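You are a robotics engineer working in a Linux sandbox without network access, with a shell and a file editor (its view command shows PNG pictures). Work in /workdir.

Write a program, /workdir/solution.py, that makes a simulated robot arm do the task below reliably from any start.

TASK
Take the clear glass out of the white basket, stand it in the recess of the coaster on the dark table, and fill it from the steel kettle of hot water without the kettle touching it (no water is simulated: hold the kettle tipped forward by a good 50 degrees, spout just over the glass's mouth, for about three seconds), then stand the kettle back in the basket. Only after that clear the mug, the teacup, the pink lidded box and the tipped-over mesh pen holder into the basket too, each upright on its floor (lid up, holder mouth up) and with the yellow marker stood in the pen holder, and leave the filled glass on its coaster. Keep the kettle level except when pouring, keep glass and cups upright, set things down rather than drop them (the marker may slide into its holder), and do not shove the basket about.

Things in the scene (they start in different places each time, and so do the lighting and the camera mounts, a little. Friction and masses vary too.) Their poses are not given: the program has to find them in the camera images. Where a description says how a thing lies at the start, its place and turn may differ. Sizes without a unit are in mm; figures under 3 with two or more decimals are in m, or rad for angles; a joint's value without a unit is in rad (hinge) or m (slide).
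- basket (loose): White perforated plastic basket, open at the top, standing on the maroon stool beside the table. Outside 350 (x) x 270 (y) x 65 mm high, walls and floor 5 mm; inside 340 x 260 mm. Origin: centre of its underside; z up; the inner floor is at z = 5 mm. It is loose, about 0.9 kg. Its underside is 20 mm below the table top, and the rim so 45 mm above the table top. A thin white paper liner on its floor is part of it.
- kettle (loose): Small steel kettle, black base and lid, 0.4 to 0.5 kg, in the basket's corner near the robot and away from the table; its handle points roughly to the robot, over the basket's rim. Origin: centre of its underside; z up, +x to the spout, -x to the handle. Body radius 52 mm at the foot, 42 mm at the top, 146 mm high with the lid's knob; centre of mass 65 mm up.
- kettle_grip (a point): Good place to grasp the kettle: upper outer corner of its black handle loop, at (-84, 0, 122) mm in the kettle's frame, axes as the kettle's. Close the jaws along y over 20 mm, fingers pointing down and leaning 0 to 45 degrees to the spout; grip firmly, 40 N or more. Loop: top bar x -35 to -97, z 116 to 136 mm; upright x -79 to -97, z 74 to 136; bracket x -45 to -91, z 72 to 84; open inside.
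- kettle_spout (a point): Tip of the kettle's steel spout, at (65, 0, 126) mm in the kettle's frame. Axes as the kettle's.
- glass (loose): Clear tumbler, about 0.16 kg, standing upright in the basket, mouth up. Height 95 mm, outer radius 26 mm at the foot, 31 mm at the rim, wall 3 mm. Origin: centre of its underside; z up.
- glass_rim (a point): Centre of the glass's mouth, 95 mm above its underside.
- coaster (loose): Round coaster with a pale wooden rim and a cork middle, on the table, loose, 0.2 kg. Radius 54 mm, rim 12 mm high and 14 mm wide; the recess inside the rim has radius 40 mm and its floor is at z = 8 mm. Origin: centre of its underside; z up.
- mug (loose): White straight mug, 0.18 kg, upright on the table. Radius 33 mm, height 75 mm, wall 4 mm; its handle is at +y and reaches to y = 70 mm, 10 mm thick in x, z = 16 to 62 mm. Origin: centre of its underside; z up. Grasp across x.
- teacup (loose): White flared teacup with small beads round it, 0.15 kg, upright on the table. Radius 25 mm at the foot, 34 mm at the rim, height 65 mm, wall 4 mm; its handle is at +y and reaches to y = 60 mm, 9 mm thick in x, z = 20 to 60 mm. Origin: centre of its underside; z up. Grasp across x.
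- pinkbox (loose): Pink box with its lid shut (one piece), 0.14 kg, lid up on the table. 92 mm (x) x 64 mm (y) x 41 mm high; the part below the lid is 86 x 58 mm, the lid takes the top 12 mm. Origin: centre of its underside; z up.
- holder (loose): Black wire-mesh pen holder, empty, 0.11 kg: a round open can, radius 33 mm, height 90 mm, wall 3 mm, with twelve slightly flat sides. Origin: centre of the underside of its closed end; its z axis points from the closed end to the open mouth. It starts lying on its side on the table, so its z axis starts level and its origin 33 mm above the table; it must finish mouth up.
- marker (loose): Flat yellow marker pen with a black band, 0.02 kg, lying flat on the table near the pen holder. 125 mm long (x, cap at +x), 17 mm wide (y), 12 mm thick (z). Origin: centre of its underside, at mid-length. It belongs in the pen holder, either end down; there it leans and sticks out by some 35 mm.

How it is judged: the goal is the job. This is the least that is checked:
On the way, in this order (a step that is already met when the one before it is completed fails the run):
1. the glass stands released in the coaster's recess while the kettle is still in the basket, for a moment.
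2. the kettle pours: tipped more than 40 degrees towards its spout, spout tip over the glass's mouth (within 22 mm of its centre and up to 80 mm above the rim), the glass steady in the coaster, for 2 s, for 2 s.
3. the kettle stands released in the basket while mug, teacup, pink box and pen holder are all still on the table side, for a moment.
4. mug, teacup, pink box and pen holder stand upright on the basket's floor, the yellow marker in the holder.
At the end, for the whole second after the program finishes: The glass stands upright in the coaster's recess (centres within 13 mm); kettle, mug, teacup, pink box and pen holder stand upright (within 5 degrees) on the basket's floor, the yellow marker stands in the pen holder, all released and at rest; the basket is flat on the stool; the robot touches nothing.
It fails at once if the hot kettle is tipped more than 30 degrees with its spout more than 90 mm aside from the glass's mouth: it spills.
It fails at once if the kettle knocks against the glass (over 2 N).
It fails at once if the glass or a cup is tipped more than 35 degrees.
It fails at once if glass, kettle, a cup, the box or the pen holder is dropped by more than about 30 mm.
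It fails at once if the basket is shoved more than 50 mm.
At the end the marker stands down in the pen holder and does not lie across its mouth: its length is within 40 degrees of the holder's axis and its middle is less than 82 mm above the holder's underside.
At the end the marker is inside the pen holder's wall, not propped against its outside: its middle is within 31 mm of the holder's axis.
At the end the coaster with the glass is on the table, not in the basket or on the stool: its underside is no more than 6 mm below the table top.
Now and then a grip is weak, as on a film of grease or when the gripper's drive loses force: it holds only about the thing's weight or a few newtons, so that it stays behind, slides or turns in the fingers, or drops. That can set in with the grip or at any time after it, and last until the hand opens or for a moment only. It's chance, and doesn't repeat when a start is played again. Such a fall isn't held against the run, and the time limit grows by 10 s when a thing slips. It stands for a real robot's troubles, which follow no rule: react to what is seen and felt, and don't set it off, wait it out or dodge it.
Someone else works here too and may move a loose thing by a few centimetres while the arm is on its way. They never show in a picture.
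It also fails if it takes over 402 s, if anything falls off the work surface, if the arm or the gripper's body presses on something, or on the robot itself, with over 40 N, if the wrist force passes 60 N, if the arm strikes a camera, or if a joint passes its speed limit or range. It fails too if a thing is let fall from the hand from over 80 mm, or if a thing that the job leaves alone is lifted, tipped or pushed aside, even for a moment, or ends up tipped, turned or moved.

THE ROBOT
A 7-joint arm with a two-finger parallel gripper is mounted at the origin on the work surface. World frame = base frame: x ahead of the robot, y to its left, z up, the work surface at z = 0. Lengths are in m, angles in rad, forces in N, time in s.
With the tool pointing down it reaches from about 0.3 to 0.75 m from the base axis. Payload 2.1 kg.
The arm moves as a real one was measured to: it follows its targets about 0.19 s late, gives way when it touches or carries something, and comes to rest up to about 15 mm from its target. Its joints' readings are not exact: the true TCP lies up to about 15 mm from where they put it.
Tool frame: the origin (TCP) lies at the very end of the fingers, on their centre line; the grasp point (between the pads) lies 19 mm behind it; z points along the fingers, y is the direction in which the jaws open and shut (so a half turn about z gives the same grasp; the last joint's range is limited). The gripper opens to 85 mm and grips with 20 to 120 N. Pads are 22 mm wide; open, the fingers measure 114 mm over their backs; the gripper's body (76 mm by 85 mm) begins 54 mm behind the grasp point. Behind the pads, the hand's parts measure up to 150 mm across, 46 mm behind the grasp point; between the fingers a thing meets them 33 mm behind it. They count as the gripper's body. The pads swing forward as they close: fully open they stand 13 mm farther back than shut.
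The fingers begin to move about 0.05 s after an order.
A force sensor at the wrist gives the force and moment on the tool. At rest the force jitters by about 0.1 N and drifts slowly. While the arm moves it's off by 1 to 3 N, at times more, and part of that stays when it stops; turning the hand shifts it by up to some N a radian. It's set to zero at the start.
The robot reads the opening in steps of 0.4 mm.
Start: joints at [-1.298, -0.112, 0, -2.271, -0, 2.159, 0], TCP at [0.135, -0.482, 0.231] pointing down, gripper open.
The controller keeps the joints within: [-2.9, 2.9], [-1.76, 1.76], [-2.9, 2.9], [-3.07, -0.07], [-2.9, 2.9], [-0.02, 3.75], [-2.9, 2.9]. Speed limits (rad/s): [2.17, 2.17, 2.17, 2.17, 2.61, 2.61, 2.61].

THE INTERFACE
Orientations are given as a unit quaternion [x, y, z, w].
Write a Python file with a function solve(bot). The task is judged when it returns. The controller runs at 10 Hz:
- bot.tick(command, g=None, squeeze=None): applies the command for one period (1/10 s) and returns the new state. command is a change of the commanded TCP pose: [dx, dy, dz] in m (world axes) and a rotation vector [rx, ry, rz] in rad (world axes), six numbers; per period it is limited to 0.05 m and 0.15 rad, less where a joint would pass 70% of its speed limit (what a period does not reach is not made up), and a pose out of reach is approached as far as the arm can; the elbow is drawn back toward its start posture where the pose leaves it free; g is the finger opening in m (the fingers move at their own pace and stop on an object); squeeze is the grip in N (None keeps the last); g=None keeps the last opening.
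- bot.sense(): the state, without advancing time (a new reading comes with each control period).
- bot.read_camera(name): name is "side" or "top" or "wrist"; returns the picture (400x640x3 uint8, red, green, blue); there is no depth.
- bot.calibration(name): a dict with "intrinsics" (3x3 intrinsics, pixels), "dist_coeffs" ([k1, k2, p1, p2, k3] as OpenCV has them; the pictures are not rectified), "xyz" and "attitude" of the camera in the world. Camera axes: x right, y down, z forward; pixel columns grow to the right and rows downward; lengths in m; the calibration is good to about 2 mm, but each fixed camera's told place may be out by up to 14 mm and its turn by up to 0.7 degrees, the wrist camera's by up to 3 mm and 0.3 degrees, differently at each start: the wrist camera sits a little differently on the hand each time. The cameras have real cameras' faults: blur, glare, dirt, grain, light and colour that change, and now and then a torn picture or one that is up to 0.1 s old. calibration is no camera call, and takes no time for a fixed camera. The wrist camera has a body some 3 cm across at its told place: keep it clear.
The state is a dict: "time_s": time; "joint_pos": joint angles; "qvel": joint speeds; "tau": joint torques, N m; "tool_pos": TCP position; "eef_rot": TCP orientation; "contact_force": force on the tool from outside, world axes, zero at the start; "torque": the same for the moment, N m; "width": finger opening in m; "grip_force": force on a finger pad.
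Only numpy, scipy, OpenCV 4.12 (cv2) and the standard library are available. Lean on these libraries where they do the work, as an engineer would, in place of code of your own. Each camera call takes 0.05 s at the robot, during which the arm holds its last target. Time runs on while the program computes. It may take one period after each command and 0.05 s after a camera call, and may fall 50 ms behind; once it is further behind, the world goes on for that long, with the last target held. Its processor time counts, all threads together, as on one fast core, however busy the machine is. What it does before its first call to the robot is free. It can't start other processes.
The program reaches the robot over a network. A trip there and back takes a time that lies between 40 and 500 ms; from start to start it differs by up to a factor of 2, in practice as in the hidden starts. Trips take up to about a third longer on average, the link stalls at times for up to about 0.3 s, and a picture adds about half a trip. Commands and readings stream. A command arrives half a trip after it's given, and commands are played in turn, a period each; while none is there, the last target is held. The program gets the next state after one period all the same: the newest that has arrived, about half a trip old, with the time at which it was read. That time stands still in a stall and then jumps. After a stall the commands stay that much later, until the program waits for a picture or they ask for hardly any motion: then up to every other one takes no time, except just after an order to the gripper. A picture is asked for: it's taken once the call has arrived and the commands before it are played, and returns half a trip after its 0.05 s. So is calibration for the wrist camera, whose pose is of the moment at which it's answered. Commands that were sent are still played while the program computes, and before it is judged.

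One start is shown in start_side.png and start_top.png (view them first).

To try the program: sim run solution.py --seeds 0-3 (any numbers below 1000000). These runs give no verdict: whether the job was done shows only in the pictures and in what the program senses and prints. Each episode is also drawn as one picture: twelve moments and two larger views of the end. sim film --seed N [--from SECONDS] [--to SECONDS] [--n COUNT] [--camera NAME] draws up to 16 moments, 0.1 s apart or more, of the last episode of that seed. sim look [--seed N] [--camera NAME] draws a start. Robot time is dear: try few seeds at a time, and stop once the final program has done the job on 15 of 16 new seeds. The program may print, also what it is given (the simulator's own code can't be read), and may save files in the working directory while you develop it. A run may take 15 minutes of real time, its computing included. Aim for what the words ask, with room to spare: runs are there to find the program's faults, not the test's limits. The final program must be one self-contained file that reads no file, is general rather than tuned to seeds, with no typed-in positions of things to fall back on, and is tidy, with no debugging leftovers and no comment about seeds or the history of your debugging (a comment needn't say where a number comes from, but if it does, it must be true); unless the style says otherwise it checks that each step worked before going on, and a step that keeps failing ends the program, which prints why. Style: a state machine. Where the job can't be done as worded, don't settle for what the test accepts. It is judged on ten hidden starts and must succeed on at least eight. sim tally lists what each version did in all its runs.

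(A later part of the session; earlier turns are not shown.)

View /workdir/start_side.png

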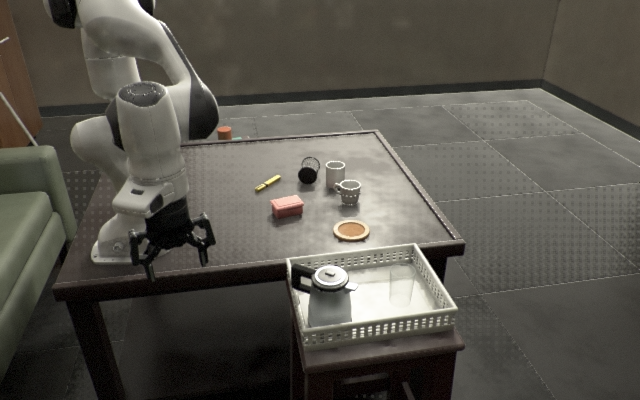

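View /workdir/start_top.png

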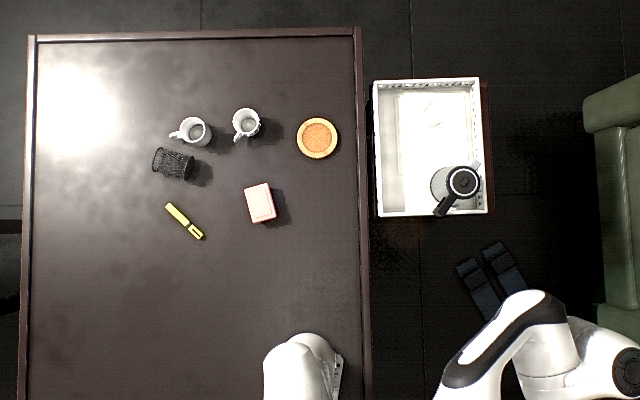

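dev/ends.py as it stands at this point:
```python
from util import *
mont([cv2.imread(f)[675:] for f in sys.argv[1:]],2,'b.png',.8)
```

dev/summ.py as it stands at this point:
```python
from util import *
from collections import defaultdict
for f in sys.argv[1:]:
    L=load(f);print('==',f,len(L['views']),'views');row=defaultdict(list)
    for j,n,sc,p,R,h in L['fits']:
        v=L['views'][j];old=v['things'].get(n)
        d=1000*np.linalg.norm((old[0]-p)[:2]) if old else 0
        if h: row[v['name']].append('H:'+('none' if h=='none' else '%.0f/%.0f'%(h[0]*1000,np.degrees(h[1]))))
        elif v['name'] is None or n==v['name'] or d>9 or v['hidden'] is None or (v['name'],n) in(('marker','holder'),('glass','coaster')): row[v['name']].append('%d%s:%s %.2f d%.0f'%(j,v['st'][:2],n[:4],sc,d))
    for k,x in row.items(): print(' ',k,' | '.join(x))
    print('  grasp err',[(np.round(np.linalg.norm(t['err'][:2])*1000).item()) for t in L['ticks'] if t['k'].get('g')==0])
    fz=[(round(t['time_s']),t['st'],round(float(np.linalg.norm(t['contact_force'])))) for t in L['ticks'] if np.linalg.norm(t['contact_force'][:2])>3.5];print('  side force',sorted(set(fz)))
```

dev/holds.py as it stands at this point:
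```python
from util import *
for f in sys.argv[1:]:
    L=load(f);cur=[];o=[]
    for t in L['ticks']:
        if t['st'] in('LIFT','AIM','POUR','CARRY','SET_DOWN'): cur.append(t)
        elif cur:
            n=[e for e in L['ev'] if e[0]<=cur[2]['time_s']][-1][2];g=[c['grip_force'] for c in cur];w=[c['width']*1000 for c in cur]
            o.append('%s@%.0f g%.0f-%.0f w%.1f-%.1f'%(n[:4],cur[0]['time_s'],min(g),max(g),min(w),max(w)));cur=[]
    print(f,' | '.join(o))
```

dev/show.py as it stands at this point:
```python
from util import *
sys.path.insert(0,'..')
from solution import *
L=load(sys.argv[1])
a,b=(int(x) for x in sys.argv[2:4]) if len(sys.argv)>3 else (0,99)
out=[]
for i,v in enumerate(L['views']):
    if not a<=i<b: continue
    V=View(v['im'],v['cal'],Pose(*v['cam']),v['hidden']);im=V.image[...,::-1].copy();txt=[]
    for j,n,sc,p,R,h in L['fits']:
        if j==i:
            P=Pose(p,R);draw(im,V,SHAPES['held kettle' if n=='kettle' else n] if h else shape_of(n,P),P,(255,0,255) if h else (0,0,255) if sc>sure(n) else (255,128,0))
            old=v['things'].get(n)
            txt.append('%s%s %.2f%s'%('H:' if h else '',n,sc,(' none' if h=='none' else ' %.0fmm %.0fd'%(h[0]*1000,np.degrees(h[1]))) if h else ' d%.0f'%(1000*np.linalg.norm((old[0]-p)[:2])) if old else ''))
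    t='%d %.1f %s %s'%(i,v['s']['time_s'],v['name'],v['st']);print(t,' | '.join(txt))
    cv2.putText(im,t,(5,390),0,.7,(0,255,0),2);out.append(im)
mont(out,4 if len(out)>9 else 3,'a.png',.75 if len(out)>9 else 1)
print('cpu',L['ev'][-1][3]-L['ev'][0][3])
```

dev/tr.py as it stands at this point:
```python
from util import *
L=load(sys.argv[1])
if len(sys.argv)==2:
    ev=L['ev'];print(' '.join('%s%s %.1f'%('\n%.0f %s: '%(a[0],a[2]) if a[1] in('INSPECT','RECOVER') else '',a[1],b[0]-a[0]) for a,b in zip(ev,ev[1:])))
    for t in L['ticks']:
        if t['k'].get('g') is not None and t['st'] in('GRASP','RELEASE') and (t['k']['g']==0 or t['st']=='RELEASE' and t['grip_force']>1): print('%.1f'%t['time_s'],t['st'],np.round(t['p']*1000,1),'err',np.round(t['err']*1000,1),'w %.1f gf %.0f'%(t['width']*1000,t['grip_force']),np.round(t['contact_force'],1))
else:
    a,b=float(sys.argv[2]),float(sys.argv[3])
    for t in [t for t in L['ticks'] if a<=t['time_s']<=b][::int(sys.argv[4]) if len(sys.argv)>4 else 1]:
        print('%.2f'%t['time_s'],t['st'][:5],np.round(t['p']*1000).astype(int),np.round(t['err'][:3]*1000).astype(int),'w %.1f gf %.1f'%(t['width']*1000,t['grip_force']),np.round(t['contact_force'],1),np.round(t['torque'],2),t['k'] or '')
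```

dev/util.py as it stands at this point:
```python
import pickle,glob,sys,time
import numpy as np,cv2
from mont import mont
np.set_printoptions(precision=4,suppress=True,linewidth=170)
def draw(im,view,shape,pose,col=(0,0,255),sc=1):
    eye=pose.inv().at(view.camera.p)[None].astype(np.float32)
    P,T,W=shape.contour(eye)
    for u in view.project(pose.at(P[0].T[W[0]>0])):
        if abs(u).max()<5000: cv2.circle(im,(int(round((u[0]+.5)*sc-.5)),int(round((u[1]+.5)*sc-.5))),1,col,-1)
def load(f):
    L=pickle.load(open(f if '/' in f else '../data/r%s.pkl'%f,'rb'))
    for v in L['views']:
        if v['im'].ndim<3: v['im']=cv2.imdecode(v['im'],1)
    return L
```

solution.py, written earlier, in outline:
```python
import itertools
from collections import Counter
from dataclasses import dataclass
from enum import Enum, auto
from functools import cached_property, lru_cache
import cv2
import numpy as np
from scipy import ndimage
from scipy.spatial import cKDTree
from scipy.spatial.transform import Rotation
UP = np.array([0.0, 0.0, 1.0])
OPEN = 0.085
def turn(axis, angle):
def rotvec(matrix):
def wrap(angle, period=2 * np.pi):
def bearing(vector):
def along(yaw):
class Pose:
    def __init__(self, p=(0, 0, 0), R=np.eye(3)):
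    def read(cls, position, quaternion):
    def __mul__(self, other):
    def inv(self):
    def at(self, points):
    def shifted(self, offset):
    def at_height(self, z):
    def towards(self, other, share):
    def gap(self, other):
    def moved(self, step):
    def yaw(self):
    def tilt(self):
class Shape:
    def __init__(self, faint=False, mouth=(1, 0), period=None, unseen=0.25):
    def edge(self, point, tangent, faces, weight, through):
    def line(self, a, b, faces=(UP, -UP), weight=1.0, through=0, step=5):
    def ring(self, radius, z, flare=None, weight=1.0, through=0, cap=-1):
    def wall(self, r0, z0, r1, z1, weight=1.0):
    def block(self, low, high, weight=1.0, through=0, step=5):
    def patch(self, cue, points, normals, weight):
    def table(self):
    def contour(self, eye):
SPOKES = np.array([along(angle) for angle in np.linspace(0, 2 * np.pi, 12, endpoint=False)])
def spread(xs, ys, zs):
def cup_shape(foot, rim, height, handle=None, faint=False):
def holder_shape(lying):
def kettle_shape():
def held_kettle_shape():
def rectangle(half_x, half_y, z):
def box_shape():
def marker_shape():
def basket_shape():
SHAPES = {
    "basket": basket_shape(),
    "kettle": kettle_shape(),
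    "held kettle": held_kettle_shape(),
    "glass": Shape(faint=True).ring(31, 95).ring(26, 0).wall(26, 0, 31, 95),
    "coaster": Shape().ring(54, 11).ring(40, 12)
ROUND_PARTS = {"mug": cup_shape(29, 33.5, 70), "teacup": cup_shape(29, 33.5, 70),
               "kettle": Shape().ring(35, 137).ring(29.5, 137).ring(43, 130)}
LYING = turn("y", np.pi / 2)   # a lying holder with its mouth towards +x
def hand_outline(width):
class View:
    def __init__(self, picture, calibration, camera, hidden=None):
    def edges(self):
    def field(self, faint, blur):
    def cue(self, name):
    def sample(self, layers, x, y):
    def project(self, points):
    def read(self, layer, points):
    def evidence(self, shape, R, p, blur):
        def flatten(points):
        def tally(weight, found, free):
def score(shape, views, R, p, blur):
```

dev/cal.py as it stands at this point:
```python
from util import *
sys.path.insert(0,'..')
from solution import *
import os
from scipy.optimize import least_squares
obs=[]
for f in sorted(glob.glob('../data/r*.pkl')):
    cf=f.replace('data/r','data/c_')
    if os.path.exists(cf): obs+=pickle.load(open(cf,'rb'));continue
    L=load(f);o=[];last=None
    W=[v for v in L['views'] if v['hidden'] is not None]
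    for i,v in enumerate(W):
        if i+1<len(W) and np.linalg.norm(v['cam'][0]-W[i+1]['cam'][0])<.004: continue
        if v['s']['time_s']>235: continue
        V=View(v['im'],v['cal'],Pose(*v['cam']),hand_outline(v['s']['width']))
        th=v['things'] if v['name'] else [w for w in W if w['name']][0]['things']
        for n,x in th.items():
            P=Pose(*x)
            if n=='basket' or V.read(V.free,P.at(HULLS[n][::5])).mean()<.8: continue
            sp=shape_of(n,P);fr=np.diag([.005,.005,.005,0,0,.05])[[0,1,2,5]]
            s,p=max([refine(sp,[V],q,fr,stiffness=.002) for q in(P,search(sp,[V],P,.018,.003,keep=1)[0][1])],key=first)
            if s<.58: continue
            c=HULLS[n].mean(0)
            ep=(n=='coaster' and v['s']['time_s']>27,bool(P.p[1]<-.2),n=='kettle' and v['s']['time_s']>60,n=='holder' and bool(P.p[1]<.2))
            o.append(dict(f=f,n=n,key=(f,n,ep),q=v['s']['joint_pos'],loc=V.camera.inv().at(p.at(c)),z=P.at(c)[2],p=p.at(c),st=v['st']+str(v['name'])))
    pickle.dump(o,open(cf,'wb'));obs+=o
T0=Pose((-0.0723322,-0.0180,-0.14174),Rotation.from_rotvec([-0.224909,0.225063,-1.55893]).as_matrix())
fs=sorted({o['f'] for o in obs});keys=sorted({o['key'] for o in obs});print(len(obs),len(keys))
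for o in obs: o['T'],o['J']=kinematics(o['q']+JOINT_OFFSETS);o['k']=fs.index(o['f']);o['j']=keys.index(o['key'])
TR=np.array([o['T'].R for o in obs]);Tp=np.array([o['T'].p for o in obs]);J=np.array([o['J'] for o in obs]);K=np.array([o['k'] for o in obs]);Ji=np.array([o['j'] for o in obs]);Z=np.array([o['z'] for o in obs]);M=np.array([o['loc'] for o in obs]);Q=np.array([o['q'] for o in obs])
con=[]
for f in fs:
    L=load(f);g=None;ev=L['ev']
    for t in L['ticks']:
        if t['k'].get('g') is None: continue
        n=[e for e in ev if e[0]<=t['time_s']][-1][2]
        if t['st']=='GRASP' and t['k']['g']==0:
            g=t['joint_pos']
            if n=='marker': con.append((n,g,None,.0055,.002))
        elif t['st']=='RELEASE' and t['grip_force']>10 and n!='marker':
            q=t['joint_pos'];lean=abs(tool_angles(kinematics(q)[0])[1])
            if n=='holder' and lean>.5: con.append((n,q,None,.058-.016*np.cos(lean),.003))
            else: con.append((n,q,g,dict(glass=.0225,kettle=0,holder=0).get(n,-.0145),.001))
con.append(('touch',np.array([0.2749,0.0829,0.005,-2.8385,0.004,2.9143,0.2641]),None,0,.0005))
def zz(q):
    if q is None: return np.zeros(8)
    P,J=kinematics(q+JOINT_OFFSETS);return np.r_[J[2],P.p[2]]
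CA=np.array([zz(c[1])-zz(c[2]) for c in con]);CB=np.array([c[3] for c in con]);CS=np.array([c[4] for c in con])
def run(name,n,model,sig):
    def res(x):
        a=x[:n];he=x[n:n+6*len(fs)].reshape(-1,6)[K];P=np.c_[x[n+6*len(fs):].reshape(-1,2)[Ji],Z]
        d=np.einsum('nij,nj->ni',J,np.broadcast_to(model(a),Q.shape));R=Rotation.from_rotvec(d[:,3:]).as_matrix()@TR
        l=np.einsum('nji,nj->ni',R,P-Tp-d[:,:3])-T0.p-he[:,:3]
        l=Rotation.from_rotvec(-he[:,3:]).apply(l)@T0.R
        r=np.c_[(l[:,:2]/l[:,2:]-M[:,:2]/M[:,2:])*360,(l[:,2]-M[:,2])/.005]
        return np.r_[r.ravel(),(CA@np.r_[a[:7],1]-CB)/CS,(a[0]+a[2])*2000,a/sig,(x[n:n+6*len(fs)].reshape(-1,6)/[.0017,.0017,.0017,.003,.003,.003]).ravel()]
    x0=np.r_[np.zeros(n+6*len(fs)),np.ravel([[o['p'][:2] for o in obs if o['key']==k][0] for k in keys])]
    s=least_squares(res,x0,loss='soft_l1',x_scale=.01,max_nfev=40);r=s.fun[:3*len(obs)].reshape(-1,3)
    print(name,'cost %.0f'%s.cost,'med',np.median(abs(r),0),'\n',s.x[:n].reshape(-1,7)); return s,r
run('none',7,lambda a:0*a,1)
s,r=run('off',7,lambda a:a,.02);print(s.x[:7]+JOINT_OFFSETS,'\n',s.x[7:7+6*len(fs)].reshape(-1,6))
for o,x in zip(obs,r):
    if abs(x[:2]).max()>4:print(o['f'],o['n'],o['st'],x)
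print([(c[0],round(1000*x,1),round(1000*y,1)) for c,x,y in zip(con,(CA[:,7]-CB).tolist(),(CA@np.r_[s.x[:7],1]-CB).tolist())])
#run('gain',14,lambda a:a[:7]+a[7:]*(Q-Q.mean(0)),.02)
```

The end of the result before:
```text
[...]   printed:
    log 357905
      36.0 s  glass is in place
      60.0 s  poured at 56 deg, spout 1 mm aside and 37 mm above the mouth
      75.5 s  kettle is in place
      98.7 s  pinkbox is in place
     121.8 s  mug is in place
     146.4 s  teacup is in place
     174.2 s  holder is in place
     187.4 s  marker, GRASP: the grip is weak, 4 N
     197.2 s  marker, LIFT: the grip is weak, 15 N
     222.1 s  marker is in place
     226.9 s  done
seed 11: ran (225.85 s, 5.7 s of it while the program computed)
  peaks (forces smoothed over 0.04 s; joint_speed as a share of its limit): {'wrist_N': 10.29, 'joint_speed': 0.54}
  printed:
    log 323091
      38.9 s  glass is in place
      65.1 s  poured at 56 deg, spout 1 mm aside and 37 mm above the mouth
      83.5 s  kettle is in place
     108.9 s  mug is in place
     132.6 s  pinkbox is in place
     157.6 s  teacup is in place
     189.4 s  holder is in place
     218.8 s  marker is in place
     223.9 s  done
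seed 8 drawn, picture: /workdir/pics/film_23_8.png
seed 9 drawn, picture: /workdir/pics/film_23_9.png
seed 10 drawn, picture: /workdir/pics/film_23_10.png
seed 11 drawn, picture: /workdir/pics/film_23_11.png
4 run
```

```bash
cd /workdir/dev; python3 ends.py ../pics/film_19_*.png ../pics/film_23_*.png; python3 summ.py 354075 311123 352268 335923 357905 323091;python3 holds.py 352268 335923 357905 323091; python3 show.py 354075 33 99 | cut -c1-170; python3 tr.py 354075 229 235 3
```

View /workdir/dev/b.png

View /workdir/dev/a.png

```text
== 354075 48 views
  None 2SU:coas 0.86 d0 | 2SU:pink 0.59 d0 | 2SU:mark 0.56 d0 | 2SU:mug 0.68 d0 | 2SU:teac 0.59 d0 | 2SU:hold 0.71 d0 | 3SU:bask 0.90 d0 | 3SU:kett 0.74 d0
  glass 5FI:glas 0.76 d0 | 6AL:glas 0.58 d0 | H:35/3 | 8AL:glas 0.57 d3 | H:2/1 | H:3/0 | 10CA:coas 0.84 d2 | 11VE:glas 0.70 d2 | 12VE:coas 0.86 d30
  kettle 13AL:kett 0.65 d4 | H:12/7 | 15AL:kett 0.65 d2 | H:3/1 | H:3/1 | 18AI:coas 0.84 d30 | H:2/1 | H:3/1 | H:3/1 | 22VE:kett 0.57 d0
  pinkbox 23AL:pink 0.63 d1 | H:2/1 | 26FI:pink 0.70 d94 | 27AL:pink 0.63 d14
  teacup 28AL:teac 0.61 d1 | H:1/1 | H:2/0 | 31VE:teac 0.31 d2
  mug 32AL:mug 0.75 d3 | H:2/0 | H:2/0 | 35VE:mug 0.68 d1
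  holder 36IN:hold 0.77 d1 | 37IN:hold 0.76 d2 | 38AL:hold 0.64 d1 | H:2/2 | H:2/0 | 41VE:hold 0.54 d2
  marker 42AL:mark 0.72 d3 | H:3/1 | 45FI:pink 0.60 d14 | 45FI:hold 0.59 d2 | 45FI:mark 0.59 d52
  grasp err [0.0, 1.0, 1.0, 1.0, 2.0, 1.0, 2.0, 0.0, 1.0]
  side force [(142, 'SET_DOWN', 4), (143, 'SET_DOWN', 5), (143, 'SET_DOWN', 6), (143, 'SET_DOWN', 7), (144, 'RELEASE', 11), (144, 'SET_DOWN', 8), (144, 'SET_DOWN', 9), (144, 'SET_DOWN', 10), (144, 'SET_DOWN', 11), (145, 'RELEASE', 5), (145, 'RELEASE', 7), (233, 'ALIGN', 31), (233, 'ALIGN', 34), (233, 'ALIGN', 37), (234, 'ALIGN', 37), (234, 'ALIGN', 38)]
== 311123 58 views
  None 3SU:coas 0.90 d0 | 3SU:pink 0.68 d0 | 3SU:mark 0.59 d0 | 3SU:mug 0.71 d0 | 3SU:teac 0.65 d0 | 3SU:hold 0.61 d0 | 4SU:bask 0.92 d0 | 4SU:kett 0.77 d0
  glass 5FI:glas 0.91 d0 | 6AL:glas 0.86 d3 | H:1/1 | H:1/0 | 8CA:coas 0.85 d2 | 9VE:glas 0.71 d2 | 10VE:coas 0.92 d29
  kettle 11AL:kett 0.68 d3 | H:4/1 | H:4/1 | 14AI:coas 0.94 d30 | H:3/1 | H:4/1 | H:4/1 | 18VE:kett 0.60 d2
  mug 19AL:mug 0.76 d1 | H:1/1 | 21FI:mug 0.78 d56 | 22AL:mug 0.77 d1 | H:1/1 | H:1/1 | 25VE:mug 0.62 d1
  pinkbox 26AL:pink 0.65 d4 | 28AL:pink 0.63 d16 | 29AL:pink 0.63 d1 | H:1/0 | H:3/1 | 32VE:pink 0.69 d2
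  teacup 33AL:teac 0.65 d0 | H:1/0 | H:1/0 | 36VE:teac 0.72 d1
  holder 37IN:hold 0.72 d1 | 38AL:hold 0.71 d3 | H:1/1 | 40FI:hold 0.67 d78 | 41IN:hold 0.75 d1 | 42AL:hold 0.67 d1 | H:3/1 | H:2/0 | 45AL:hold 0.68 d2 | H:2/0 | H:2/1 | 48VE:hold 0.62 d2
  marker 49AL:mark 0.73 d1 | H:2/1 | 51FI:mark 0.92 d45 | 53AL:mark 0.80 d1 | H:1/3 | H:2/2 | 55CA:hold 0.51 d2
  grasp err [0.0, 1.0, 1.0, 2.0, 3.0, 2.0, 1.0, 3.0, 0.0, 2.0, 1.0, 1.0]
  side force [(2, 'SURVEY', 4), (12, 'SURVEY', 4), (263, 'FIND', 4)]
== 352268 40 views
  None 2SU:coas 0.93 d0 | 2SU:pink 0.67 d0 | 2SU:mark 0.61 d0 | 2SU:mug 0.72 d0 | 2SU:teac 0.66 d0 | 2SU:hold 0.67 d0 | 3SU:bask 0.90 d0 | 3SU:kett 0.71 d0
  glass 4FI:glas 0.84 d0 | 5AL:glas 0.81 d4 | H:1/1 | H:1/0 | 7CA:coas 0.89 d14 | 8VE:glas 0.72 d3 | 9VE:coas 0.79 d13
  kettle 10AL:kett 0.65 d5 | H:3/1 | H:4/1 | 13AI:coas 0.52 d13 | H:4/2 | H:4/1 | H:4/1 | 17VE:kett 0.56 d0
  pinkbox 18AL:pink 0.64 d3 | H:1/0 | H:3/0 | 21VE:pink 0.78 d3
  teacup 22AL:teac 0.66 d2 | H:1/1 | H:3/3 | 25VE:teac 0.65 d1
  mug 26AL:mug 0.77 d1 | H:1/0 | H:1/1 | 29VE:mug 0.68 d1
  holder 30IN:hold 0.79 d1 | 31AL:hold 0.68 d3 | H:3/2 | H:3/2 | 34VE:hold 0.61 d5
  marker 35AL:mark 0.73 d2 | H:0/3 | H:0/2 | 37CA:hold 0.56 d3
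  grasp err [1.0, 3.0, 0.0, 1.0, 1.0, 2.0, 1.0]
  side force [(83, 'RELEASE', 8), (83, 'RELEASE', 9), (125, 'CARRY', 4), (213, 'CARRY', 4)]
== 335923 42 views
  None 2SU:coas 0.83 d0 | 2SU:pink 0.76 d0 | 2SU:mark 0.76 d0 | 2SU:mug 0.64 d0 | 2SU:teac 0.70 d0 | 2SU:hold 0.56 d0 | 3SU:bask 0.90 d0 | 3SU:kett 0.73 d0
  glass 4FI:glas 0.78 d0 | 5AL:glas 0.82 d3 | H:2/0 | H:2/0 | 7CA:coas 0.91 d23 | H:2/0 | 8CA:coas 0.88 d1 | 9VE:glas 0.76 d3 | 10VE:coas 0.86 d25
  kettle 11AL:kett 0.68 d5 | H:3/0 | H:3/1 | 14AI:coas 0.87 d26 | H:2/1 | H:3/1 | H:3/1 | 18VE:kett 0.63 d1
  pinkbox 19AL:pink 0.68 d3 | H:4/0 | H:3/0 | 22VE:pink 0.74 d3
  teacup 23AL:teac 0.71 d2 | 24AL:teac 0.72 d4 | H:2/0 | H:1/2 | 27VE:teac 0.69 d2
  mug 28AL:mug 0.78 d3 | H:1/0 | H:1/0 | 31VE:mug 0.78 d2
  holder 32IN:hold 0.69 d1 | 33AL:hold 0.57 d3 | H:2/1 | H:2/2 | 36VE:hold 0.58 d2
  marker 37AL:mark 0.67 d3 | H:2/1 | H:2/1 | 39CA:hold 0.51 d3
  grasp err [1.0, 1.0, 1.0, 0.0, 2.0, 3.0, 1.0]
  side force [(79, 'RELEASE', 9), (79, 'RELEASE', 10), (79, 'SET_DOWN', 7)]
== 357905 46 views
  None 3SU:coas 0.82 d0 | 3SU:pink 0.57 d0 | 3SU:mark 0.58 d0 | 3SU:mug 0.74 d0 | 3SU:teac 0.64 d0 | 3SU:hold 0.69 d0 | 4SU:bask 0.91 d0 | 4SU:kett 0.77 d0
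  glass 6FI:glas 0.75 d0 | 8AL:glas 0.75 d1 | H:1/1 | H:2/0 | 10CA:coas 0.90 d2 | 11VE:glas 0.75 d2 | 12VE:coas 0.91 d50
  kettle 13AL:kett 0.69 d2 | H:4/1 | H:3/1 | 16AI:coas 0.90 d50 | H:3/1 | H:4/1 | H:4/1 | 20VE:kett 0.61 d3
  pinkbox 21AL:pink 0.65 d0 | H:2/0 | H:2/1 | 24VE:pink 0.75 d2
  mug 25AL:mug 0.68 d1 | H:3/0 | H:2/1 | 28VE:mug 0.72 d2
  teacup 29AL:teac 0.67 d4 | H:2/1 | H:1/0 | 32VE:teac 0.68 d2
  holder 33IN:hold 0.76 d2 | 34AL:hold 0.75 d3 | H:2/1 | H:2/1 | 37VE:hold 0.49 d2
  marker 38AL:mark 0.70 d5 | 39AL:mark 0.77 d2 | H:1/0 | 41AL:mark 0.76 d3 | H:2/0 | H:1/0 | 43CA:hold 0.50 d3
  grasp err [1.0, 1.0, 1.0, 0.0, 1.0, 3.0, 1.0, 3.0, 2.0]
  side force [(73, 'SET_DOWN', 13), (195, 'GRASP', 5), (209, 'GRASP', 6)]
== 323091 40 views
  None 2SU:coas 0.92 d0 | 2SU:pink 0.74 d0 | 2SU:mark 0.76 d0 | 2SU:mug 0.76 d0 | 2SU:teac 0.74 d0 | 2SU:hold 0.62 d0 | 3SU:bask 0.90 d0 | 3SU:kett 0.72 d0
  glass 4FI:glas 0.84 d0 | 5AL:glas 0.80 d0 | H:2/1 | H:2/0 | 7CA:coas 0.91 d2 | 8VE:glas 0.70 d2 | 9VE:coas 0.84 d26
  kettle 10AL:kett 0.69 d6 | H:4/1 | H:3/1 | 13AI:coas 0.84 d26 | H:3/1 | H:1/0 | H:3/1 | 17VE:kett 0.61 d0
  mug 18AL:mug 0.78 d6 | H:2/0 | H:2/0 | 21VE:mug 0.69 d1
  pinkbox 22AL:pink 0.70 d6 | H:3/0 | H:4/0 | 25VE:pink 0.73 d3
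  teacup 26AL:teac 0.56 d3 | H:2/0 | H:2/2 | 29VE:teac 0.70 d3
  holder 30IN:hold 0.78 d4 | 31AL:hold 0.65 d2 | H:2/0 | H:6/0 | 34VE:hold 0.67 d1
  marker 35AL:mark 0.72 d4 | H:2/0 | H:3/0 | 37CA:hold 0.51 d5
  grasp err [1.0, 2.0, 1.0, 3.0, 2.0, 0.0, 1.0]
  side force [(81, 'RELEASE', 10), (86, 'ALIGN', 4), (129, 'SET_DOWN', 7)]
352268 glas@26 g54-55 w60.6-60.6 | kett@51 g117-118 w18.3-18.3 | pink@95 g56-56 w63.1-63.1 | teac@121 g55-56 w64.6-64.6 | mug@147 g59-60 w63.5-63.5 | hold@178 g55-58 w65.0-65.3 | mark@210 g4-53 w15.4-16.9
335923 glas@25 g54-54 w59.1-59.1 | kett@49 g116-118 w18.3-18.3 | pink@90 g56-56 w63.1-63.1 | teac@117 g55-56 w64.6-64.6 | mug@142 g59-61 w63.5-63.5 | hold@173 g57-58 w65.0-65.0 | mark@204 g52-52 w15.4-15.4
357905 glas@25 g54-55 w60.6-60.6 | kett@45 g117-123 w18.3-18.3 | pink@84 g56-57 w63.1-63.1 | mug@107 g58-59 w63.9-63.9 | teac@131 g55-56 w65.0-65.0 | hold@158 g57-57 w65.0-65.0 | mark@196 g15-52 w15.4-16.5 | mark@209 g52-52 w15.4-15.4
323091 glas@25 g54-55 w59.1-59.1 | kett@49 g117-118 w18.3-18.3 | mug@93 g60-61 w63.5-63.5 | pink@118 g57-57 w63.1-63.1 | teac@142 g55-56 w64.6-64.6 | hold@172 g58-59 w65.0-65.0 | mark@203 g52-52 w15.4-15.4
33 156.5 mug LIFT H:mug 0.39 2mm 0d
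34 161.3 mug CARRY H:mug 0.37 2mm 0d
35 168.8 mug VERIFY mug 0.68 d1
36 173.1 holder INSPECT holder 0.77 d1
37 174.6 holder INSPECT holder 0.76 d2
38 177.7 holder ALIGN holder 0.64 d1 | marker 0.85 d2
39 184.4 holder LIFT H:holder 0.43 2mm 2d
40 192.2 holder CARRY H:holder 0.40 2mm 0d
41 199.4 holder VERIFY holder 0.54 d2
42 206.3 marker ALIGN marker 0.72 d3
43 213.8 marker LIFT H:marker 0.41 3mm 1d
44 226.3 marker FIND 
45 227.8 marker FIND mug 0.86 d1 | teacup 0.14 d6 | pinkbox 0.60 d14 | holder 0.59 d2 | marker 0.59 d52
46 232.0 marker ALIGN 
47 233.6 marker ALIGN 
cpu 30.311547151
229.00 ALIGN [ 474 -299  169] [-15 -11 -11] w 85.1 gf 0.0 [-0.6  0.9 -0.1] [-0.09 -0.45 -0.02] 
229.32 ALIGN [ 459 -302  166] [-12 -12 -13] w 85.1 gf 0.0 [-0.3  0.8  0.9] [-0.3  -0.63 -0.01] 
229.61 ALIGN [ 447 -308  159] [-11 -10 -11] w 85.1 gf 0.0 [0.1 0.5 0.2] [-0.62 -0.68 -0.  ] 
229.92 ALIGN [ 436 -318  150] [-5 -3 -6] w 85.1 gf 0.0 [ 0.7  0.5 -0.5] [-0.98 -0.56 -0.02] 
230.22 ALIGN [ 428 -325  145] [ 2  4 -8] w 85.1 gf 0.0 [-0.6 -0.2  0.5] [-1.18 -0.38 -0.01] 
230.50 ALIGN [ 426 -327  144] [  5   6 -42] w 85.1 gf 0.0 [-0.4 -0.1  0.3] [-1.25 -0.3  -0.03] 
230.78 ALIGN [ 429 -322  136] [  2   1 -74] w 85.1 gf 0.0 [-0.5  0.5  0.3] [-1.18 -0.32 -0.  ] 
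231.11 ALIGN [ 431 -320   93] [ -1  -1 -49] w 85.1 gf 0.0 [ 0.8 -1.  -0.4] [-1.27 -0.32 -0.03] 
231.41 ALIGN [ 434 -316   83] [ -3  -4 -38] w 85.1 gf 0.0 [-1.1  1.7 16.5] [1.22 0.14 0.13] 
232.17 ALIGN [ 434 -316   83] [-1 -1 -7] w 85.1 gf 0.0 [-1.   1.6 17.6] [1.36 0.23 0.1 ] 
232.50 ALIGN [ 433 -316   83] [ -2  -4 -31] w 85.1 gf 0.0 [-1.3  1.8 19.9] [1.75 0.31 0.14] 
232.79 ALIGN [ 433 -317   82] [ -3  -4 -38] w 85.1 gf 0.0 [-2.4  3.2 31.2] [3.51 0.65 0.23] 
233.07 ALIGN [ 433 -317   82] [ -2  -4 -37] w 85.1 gf 0.0 [-2.6  3.8 37.2] [4.44 0.79 0.32] 
233.87 ALIGN [ 433 -317   82] [ -1  -2 -19] w 85.1 gf 0.0 [-2.6  3.8 37.3] [4.46 0.81 0.29]
```

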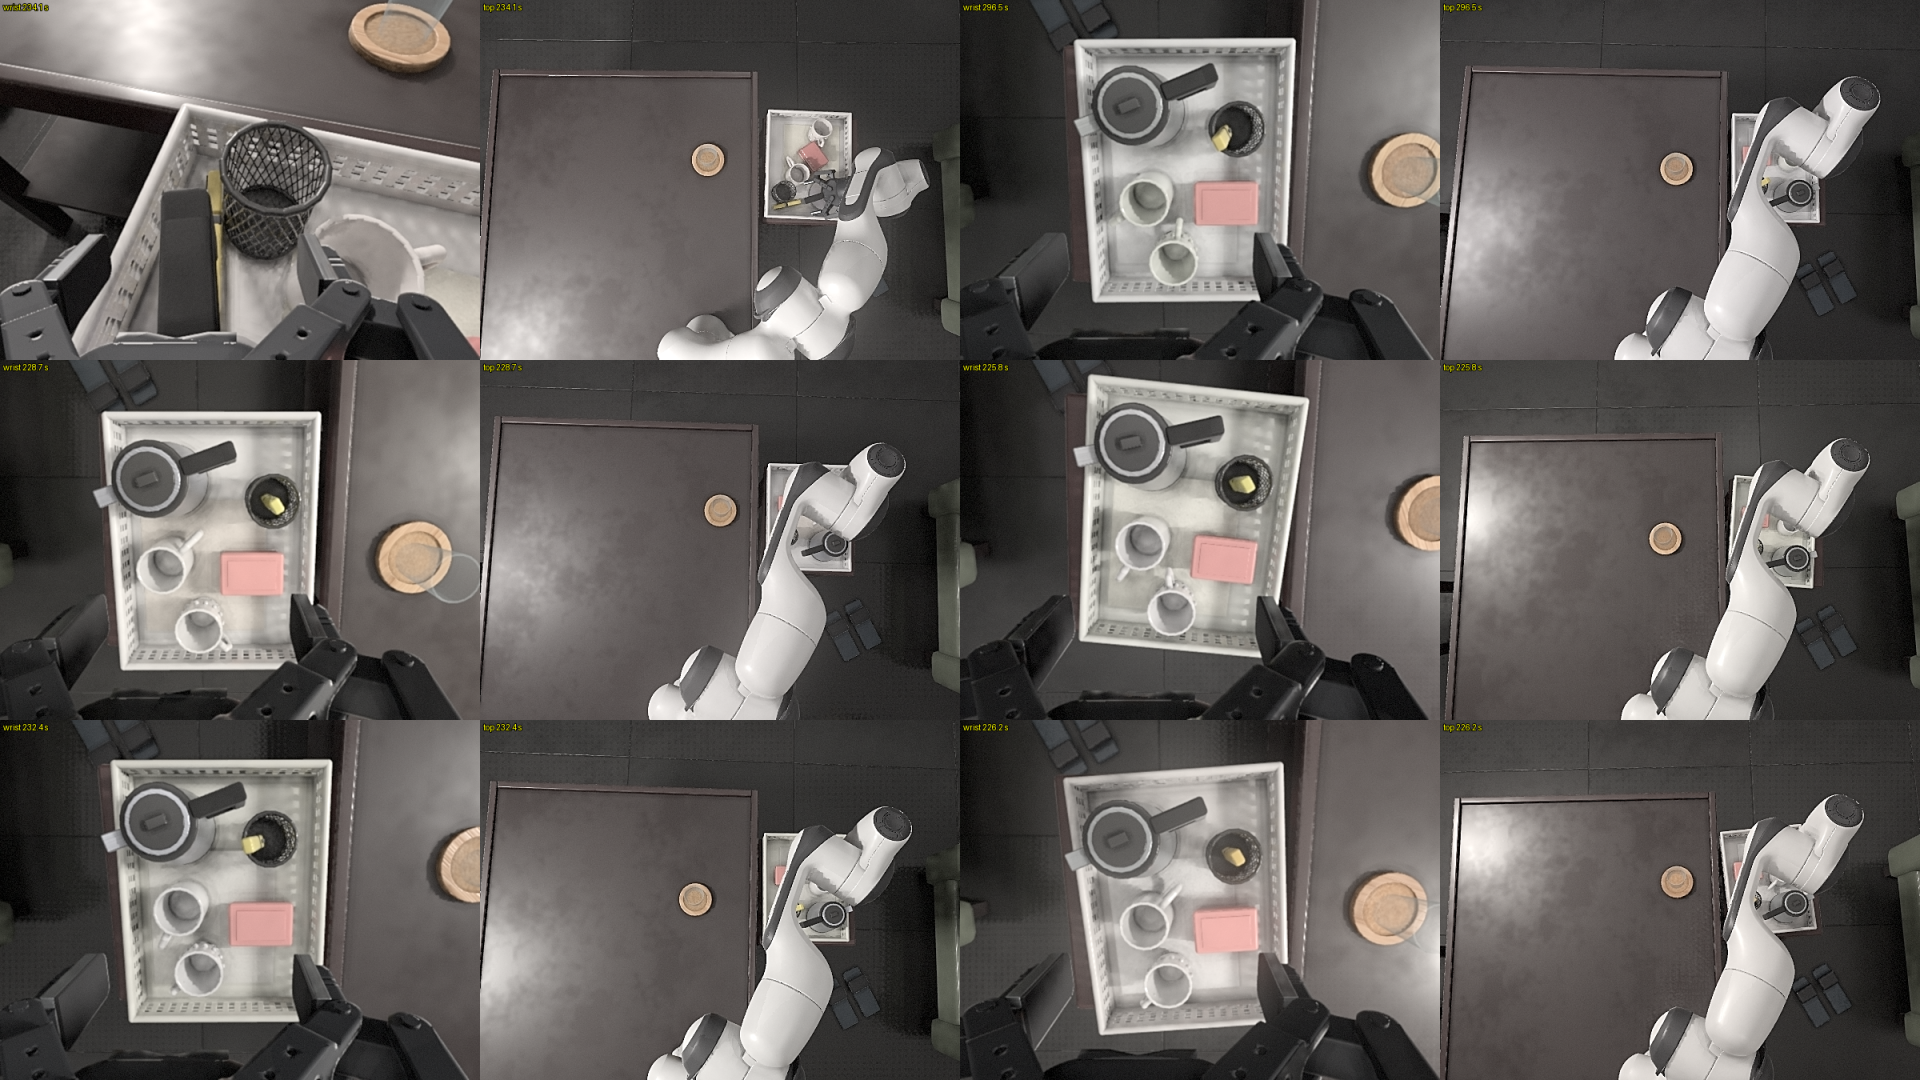

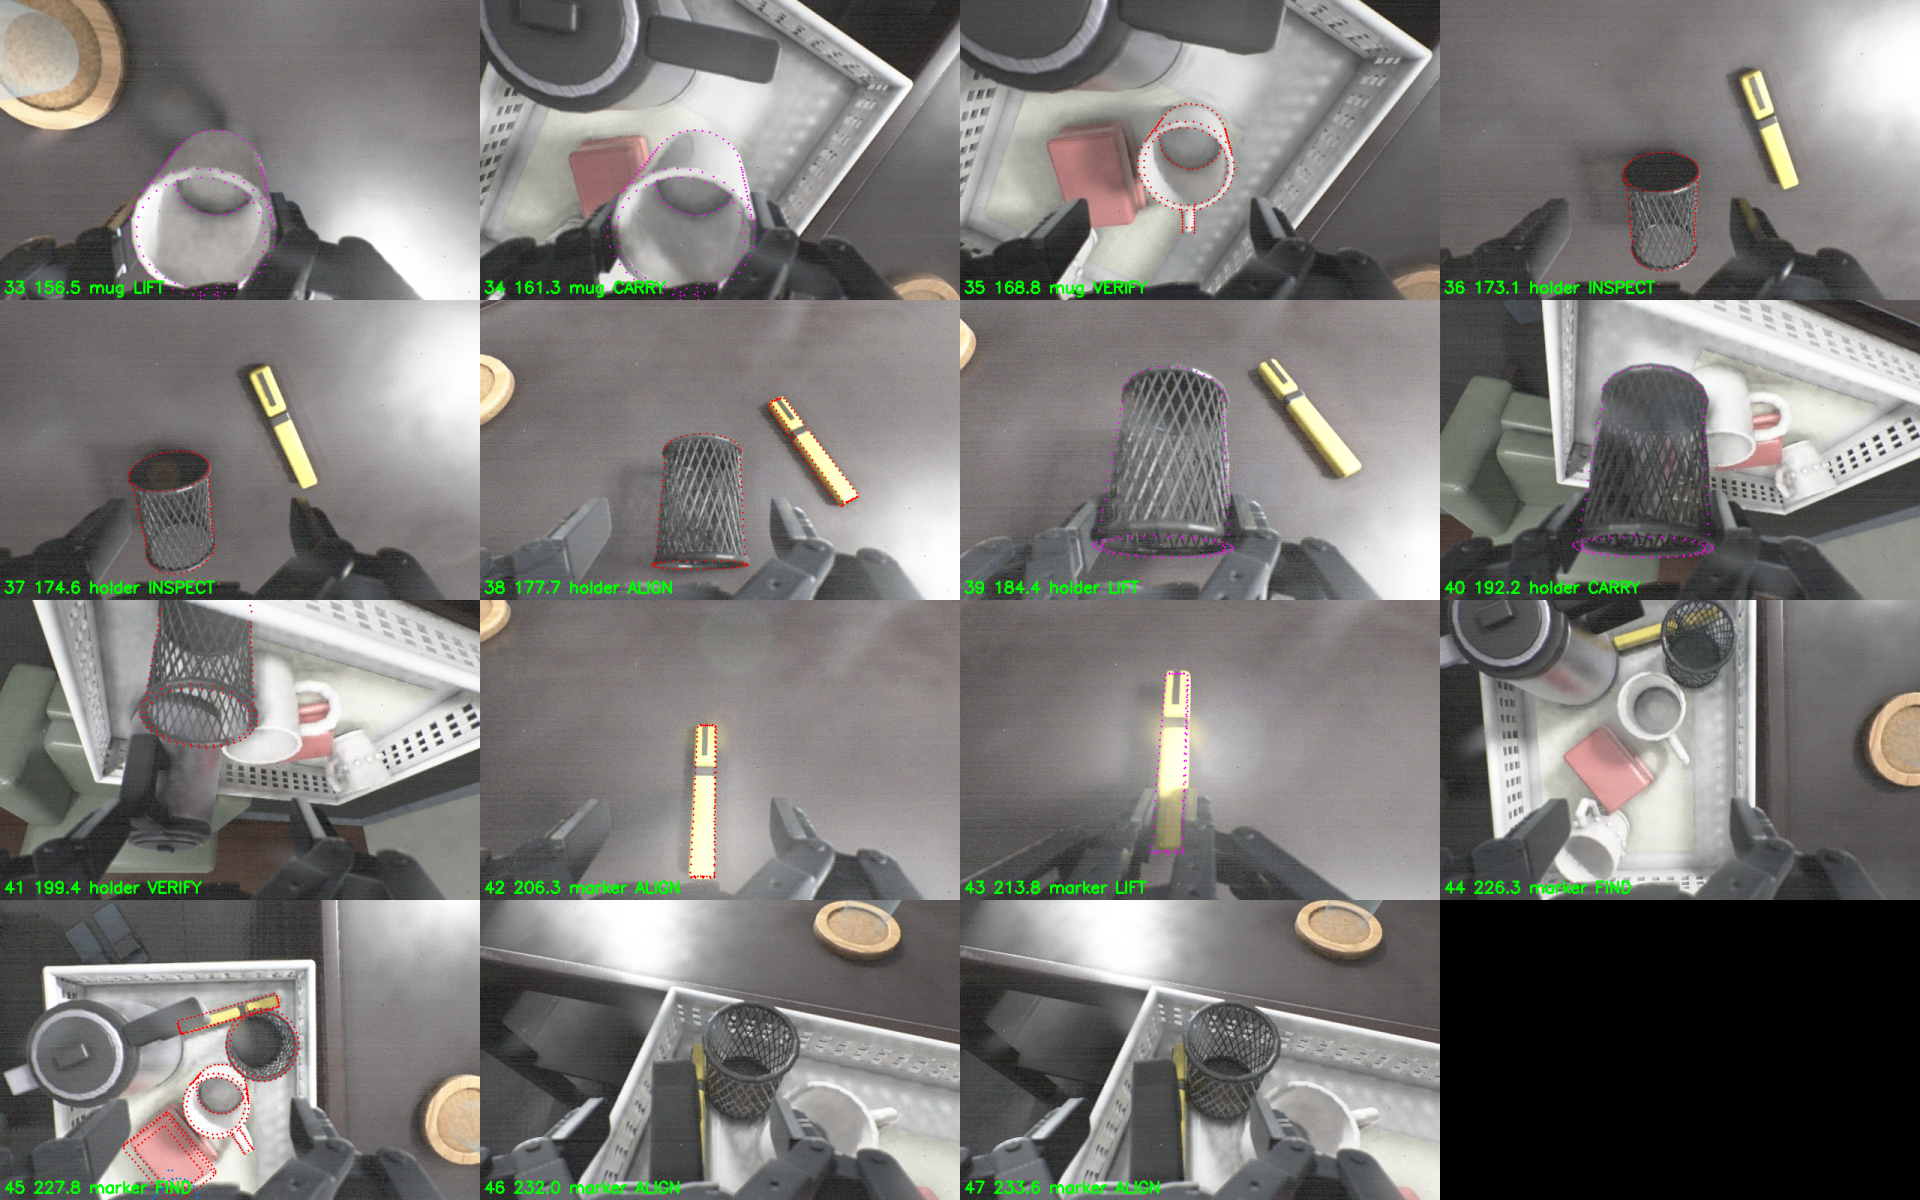

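```bash
cd /workdir/dev; cat > t8.py <<'E'
from util import *
sys.path.insert(0,'..')
from solution import *
inv=Shape(period=np.pi).block((-42.5,-28.5,13),(42.5,28.5,40)).patch("pink", spread((-35, 0, 35), (-22, 0, 22), [41]), UP, 0.25)
for a,b in rectangle(45.5,31.5,11): inv.line(a,b,weight=.3)
for f in sorted(glob.glob('../data/r*.pkl')):
    L=load(f);o=[];bx=[]
    for j,n,sc,p,R,h in L['fits']:
        v=L['views'][j];P=Pose(p,R)
        if h: continue
        if n=='holder' and is_lying(P) and v['st'] in('INSPECT','ALIGN') and v['name']=='holder':
            view=View(v['im'],v['cal'],Pose(*v['cam']),v['hidden']);holder=P
            if holder.inv().at(view.camera.p)[2] > 0: holder = holder * Pose(R=FLIP)
            grey = view.image.astype(np.float32).mean(2)
            d = cv2.GaussianBlur(grey, (0, 0), 1) - cv2.GaussianBlur(grey, (0, 0), 2)
            d=np.clip(d,-99,99)**2;fl=np.median(cv2.blur(d,(15,15))[:250])
            end = np.vstack([radius * SPOKES for radius in np.arange(0.004, 0.021, 0.002)]) - 0.045 * UP
            wall = np.array([holder.at([0, 0, z]) + 0.03 * UP + x * np.cross(UP, holder.R[:, 2]) for z in np.arange(-0.03, 0.03, 0.003) for x in np.arange(-0.012, 0.013, 0.003)])
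            e,w=view.read(d,holder.at(end)).mean(),view.read(d,wall).mean();m=view.read(d,holder.at(end+.09*UP)).mean()
            if v['st']=='INSPECT': o.append('%.2f(far %.2f) e%.1f w%.1f f%.1f'%(np.sqrt(max(e-fl,0)/(w-fl)),np.sqrt(max(m-fl,0)/(w-fl)),e,w,fl))
        if n=='pinkbox' and v['name']=='pinkbox' and v['st'] in('ALIGN','VERIFY'):
            view=View(v['im'],v['cal'],Pose(*v['cam']),v['hidden']);P=P.at_height(0 if p[2]>-.007 else -.015)
            bx.append('%.2f/%.2f'%(sc,search(inv,[view],P,.012,.003,[-.05,0,.05],2)[0][0]))
    print(f[9:],o,bx)
E
OMP_NUM_THREADS=1 python3 t8.py; python3 show.py 354075 25 31 >/dev/null; python3 tr.py 354075 139 147 4
```

View /workdir/dev/a.png

```text
0.pkl [] []
311123.pkl ['0.02(far 0.53) e0.0 w44.6 f0.0', '0.02(far 0.51) e0.0 w32.8 f0.0'] ['0.65/0.46', '0.63/0.46', '0.63/0.47', '0.69/0.61']
316338.pkl ['0.08(far 0.80) e0.3 w33.6 f0.1'] ['0.79/0.65', '0.73/0.60']
319035.pkl ['0.07(far 0.81) e0.2 w35.7 f0.0'] ['0.68/0.57', '0.70/0.55']
323091.pkl ['0.12(far 0.81) e1.4 w80.1 f0.2'] ['0.70/0.58', '0.73/0.64']
330445.pkl ['0.10(far 0.64) e0.4 w32.6 f0.1'] ['0.75/0.60', '0.71/0.59']
334781.pkl ['0.00(far 0.63) e0.0 w17.3 f0.0'] ['0.68/0.56', '0.77/0.64']
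335923.pkl ['0.00(far 0.73) e0.1 w23.8 f0.1'] ['0.68/0.51', '0.74/0.58']
343739.pkl ['0.09(far 0.73) e0.8 w91.3 f0.2'] ['0.58/0.39', '0.67/0.53']
346880.pkl ['0.03(far 0.88) e0.1 w42.1 f0.0'] ['0.67/0.52', '0.72/0.61']
352268.pkl ['0.02(far 0.78) e0.0 w45.1 f0.0'] ['0.64/0.46', '0.78/0.63']
354075.pkl ['0.36(far 0.66) e4.6 w30.8 f0.7', '0.20(far 0.48) e1.9 w34.0 f0.6'] ['0.63/0.48', '0.63/0.67']
357905.pkl ['0.03(far 0.59) e0.1 w46.9 f0.0'] ['0.65/0.49', '0.75/0.68']
139.07 CARRY [ 662 -367  128] [  3  -4 -26] w 64.6 gf 55.2 [-0.   0.1 -1.2] [-0.09 -0.02 -0.04] 
140.11 SET_D [ 660 -366  102] [ 5 -5  0] w 64.6 gf 55.2 [-0.5 -0.  -1.4] [-0.1  -0.01 -0.01] 
140.51 SET_D [ 662 -369  104] [  3  -2 -20] w 64.6 gf 55.2 [-0.6  0.  -1.2] [-0.08 -0.03 -0.  ] 
140.90 SET_D [ 664 -371   92] [  1   0 -43] w 64.6 gf 55.2 [-0.7 -0.4 -1.6] [-0.08  0.02 -0.  ] 
141.27 SET_D [ 665 -372   60] [  0   1 -29] w 64.6 gf 55.2 [-0.6  0.2 -1.4] [-0.07  0.   -0.02] 
141.97 SET_D [ 663 -374   39] [ 3  3 -9] w 59.5 gf 52.2 [-3.6  0.4  2.1] [ 0.01  0.62 -0.02] 
142.42 SET_D [ 662 -374   39] [  3   3 -16] w 59.5 gf 52.3 [-3.6  0.1  2.5] [-0.04  0.62 -0.04] 
142.78 SET_D [ 661 -374   35] [  4   3 -19] w 59.5 gf 52.4 [-5.3  0.4  3.7] [ 0.05  0.95 -0.01] 
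143.16 SET_D [ 661 -373   28] [  4   3 -18] w 59.1 gf 53.1 [-4.5  0.8  5. ] [ 0.19  1.04 -0.03] 
143.59 SET_D [ 661 -373   28] [  4   3 -21] w 59.1 gf 53.3 [-4.8  0.9  6.9] [ 0.19  1.09 -0.02] 
144.33 SET_D [ 661 -373   28] [ 4  3 -3] w 59.1 gf 53.6 [-5.4  1.2  8.8] [ 0.28  1.2  -0.03] 
144.71 RELEA [ 661 -374   28] [4 3 0] w 59.1 gf 52.8 [-4.6  0.7  2.9] [ 0.19  1.03 -0.03] 
145.43 RELEA [ 666 -372   31] [-1  1  7] w 85.1 gf 0.0 [-0.7 -0.  -0.1] [-0.05  0.02 -0.02] 
145.83 RELEA [ 669 -374   34] [-4  3 53] w 85.1 gf 0.0 [-0.5  0.1 -0.6] [-0.02  0.04 -0.03] 
146.18 VERIF [ 676 -377   70] [-10   6  27] w 85.1 gf 0.0 [ 0.  -0.4  1.5] [-0.03  0.04 -0.02]
```

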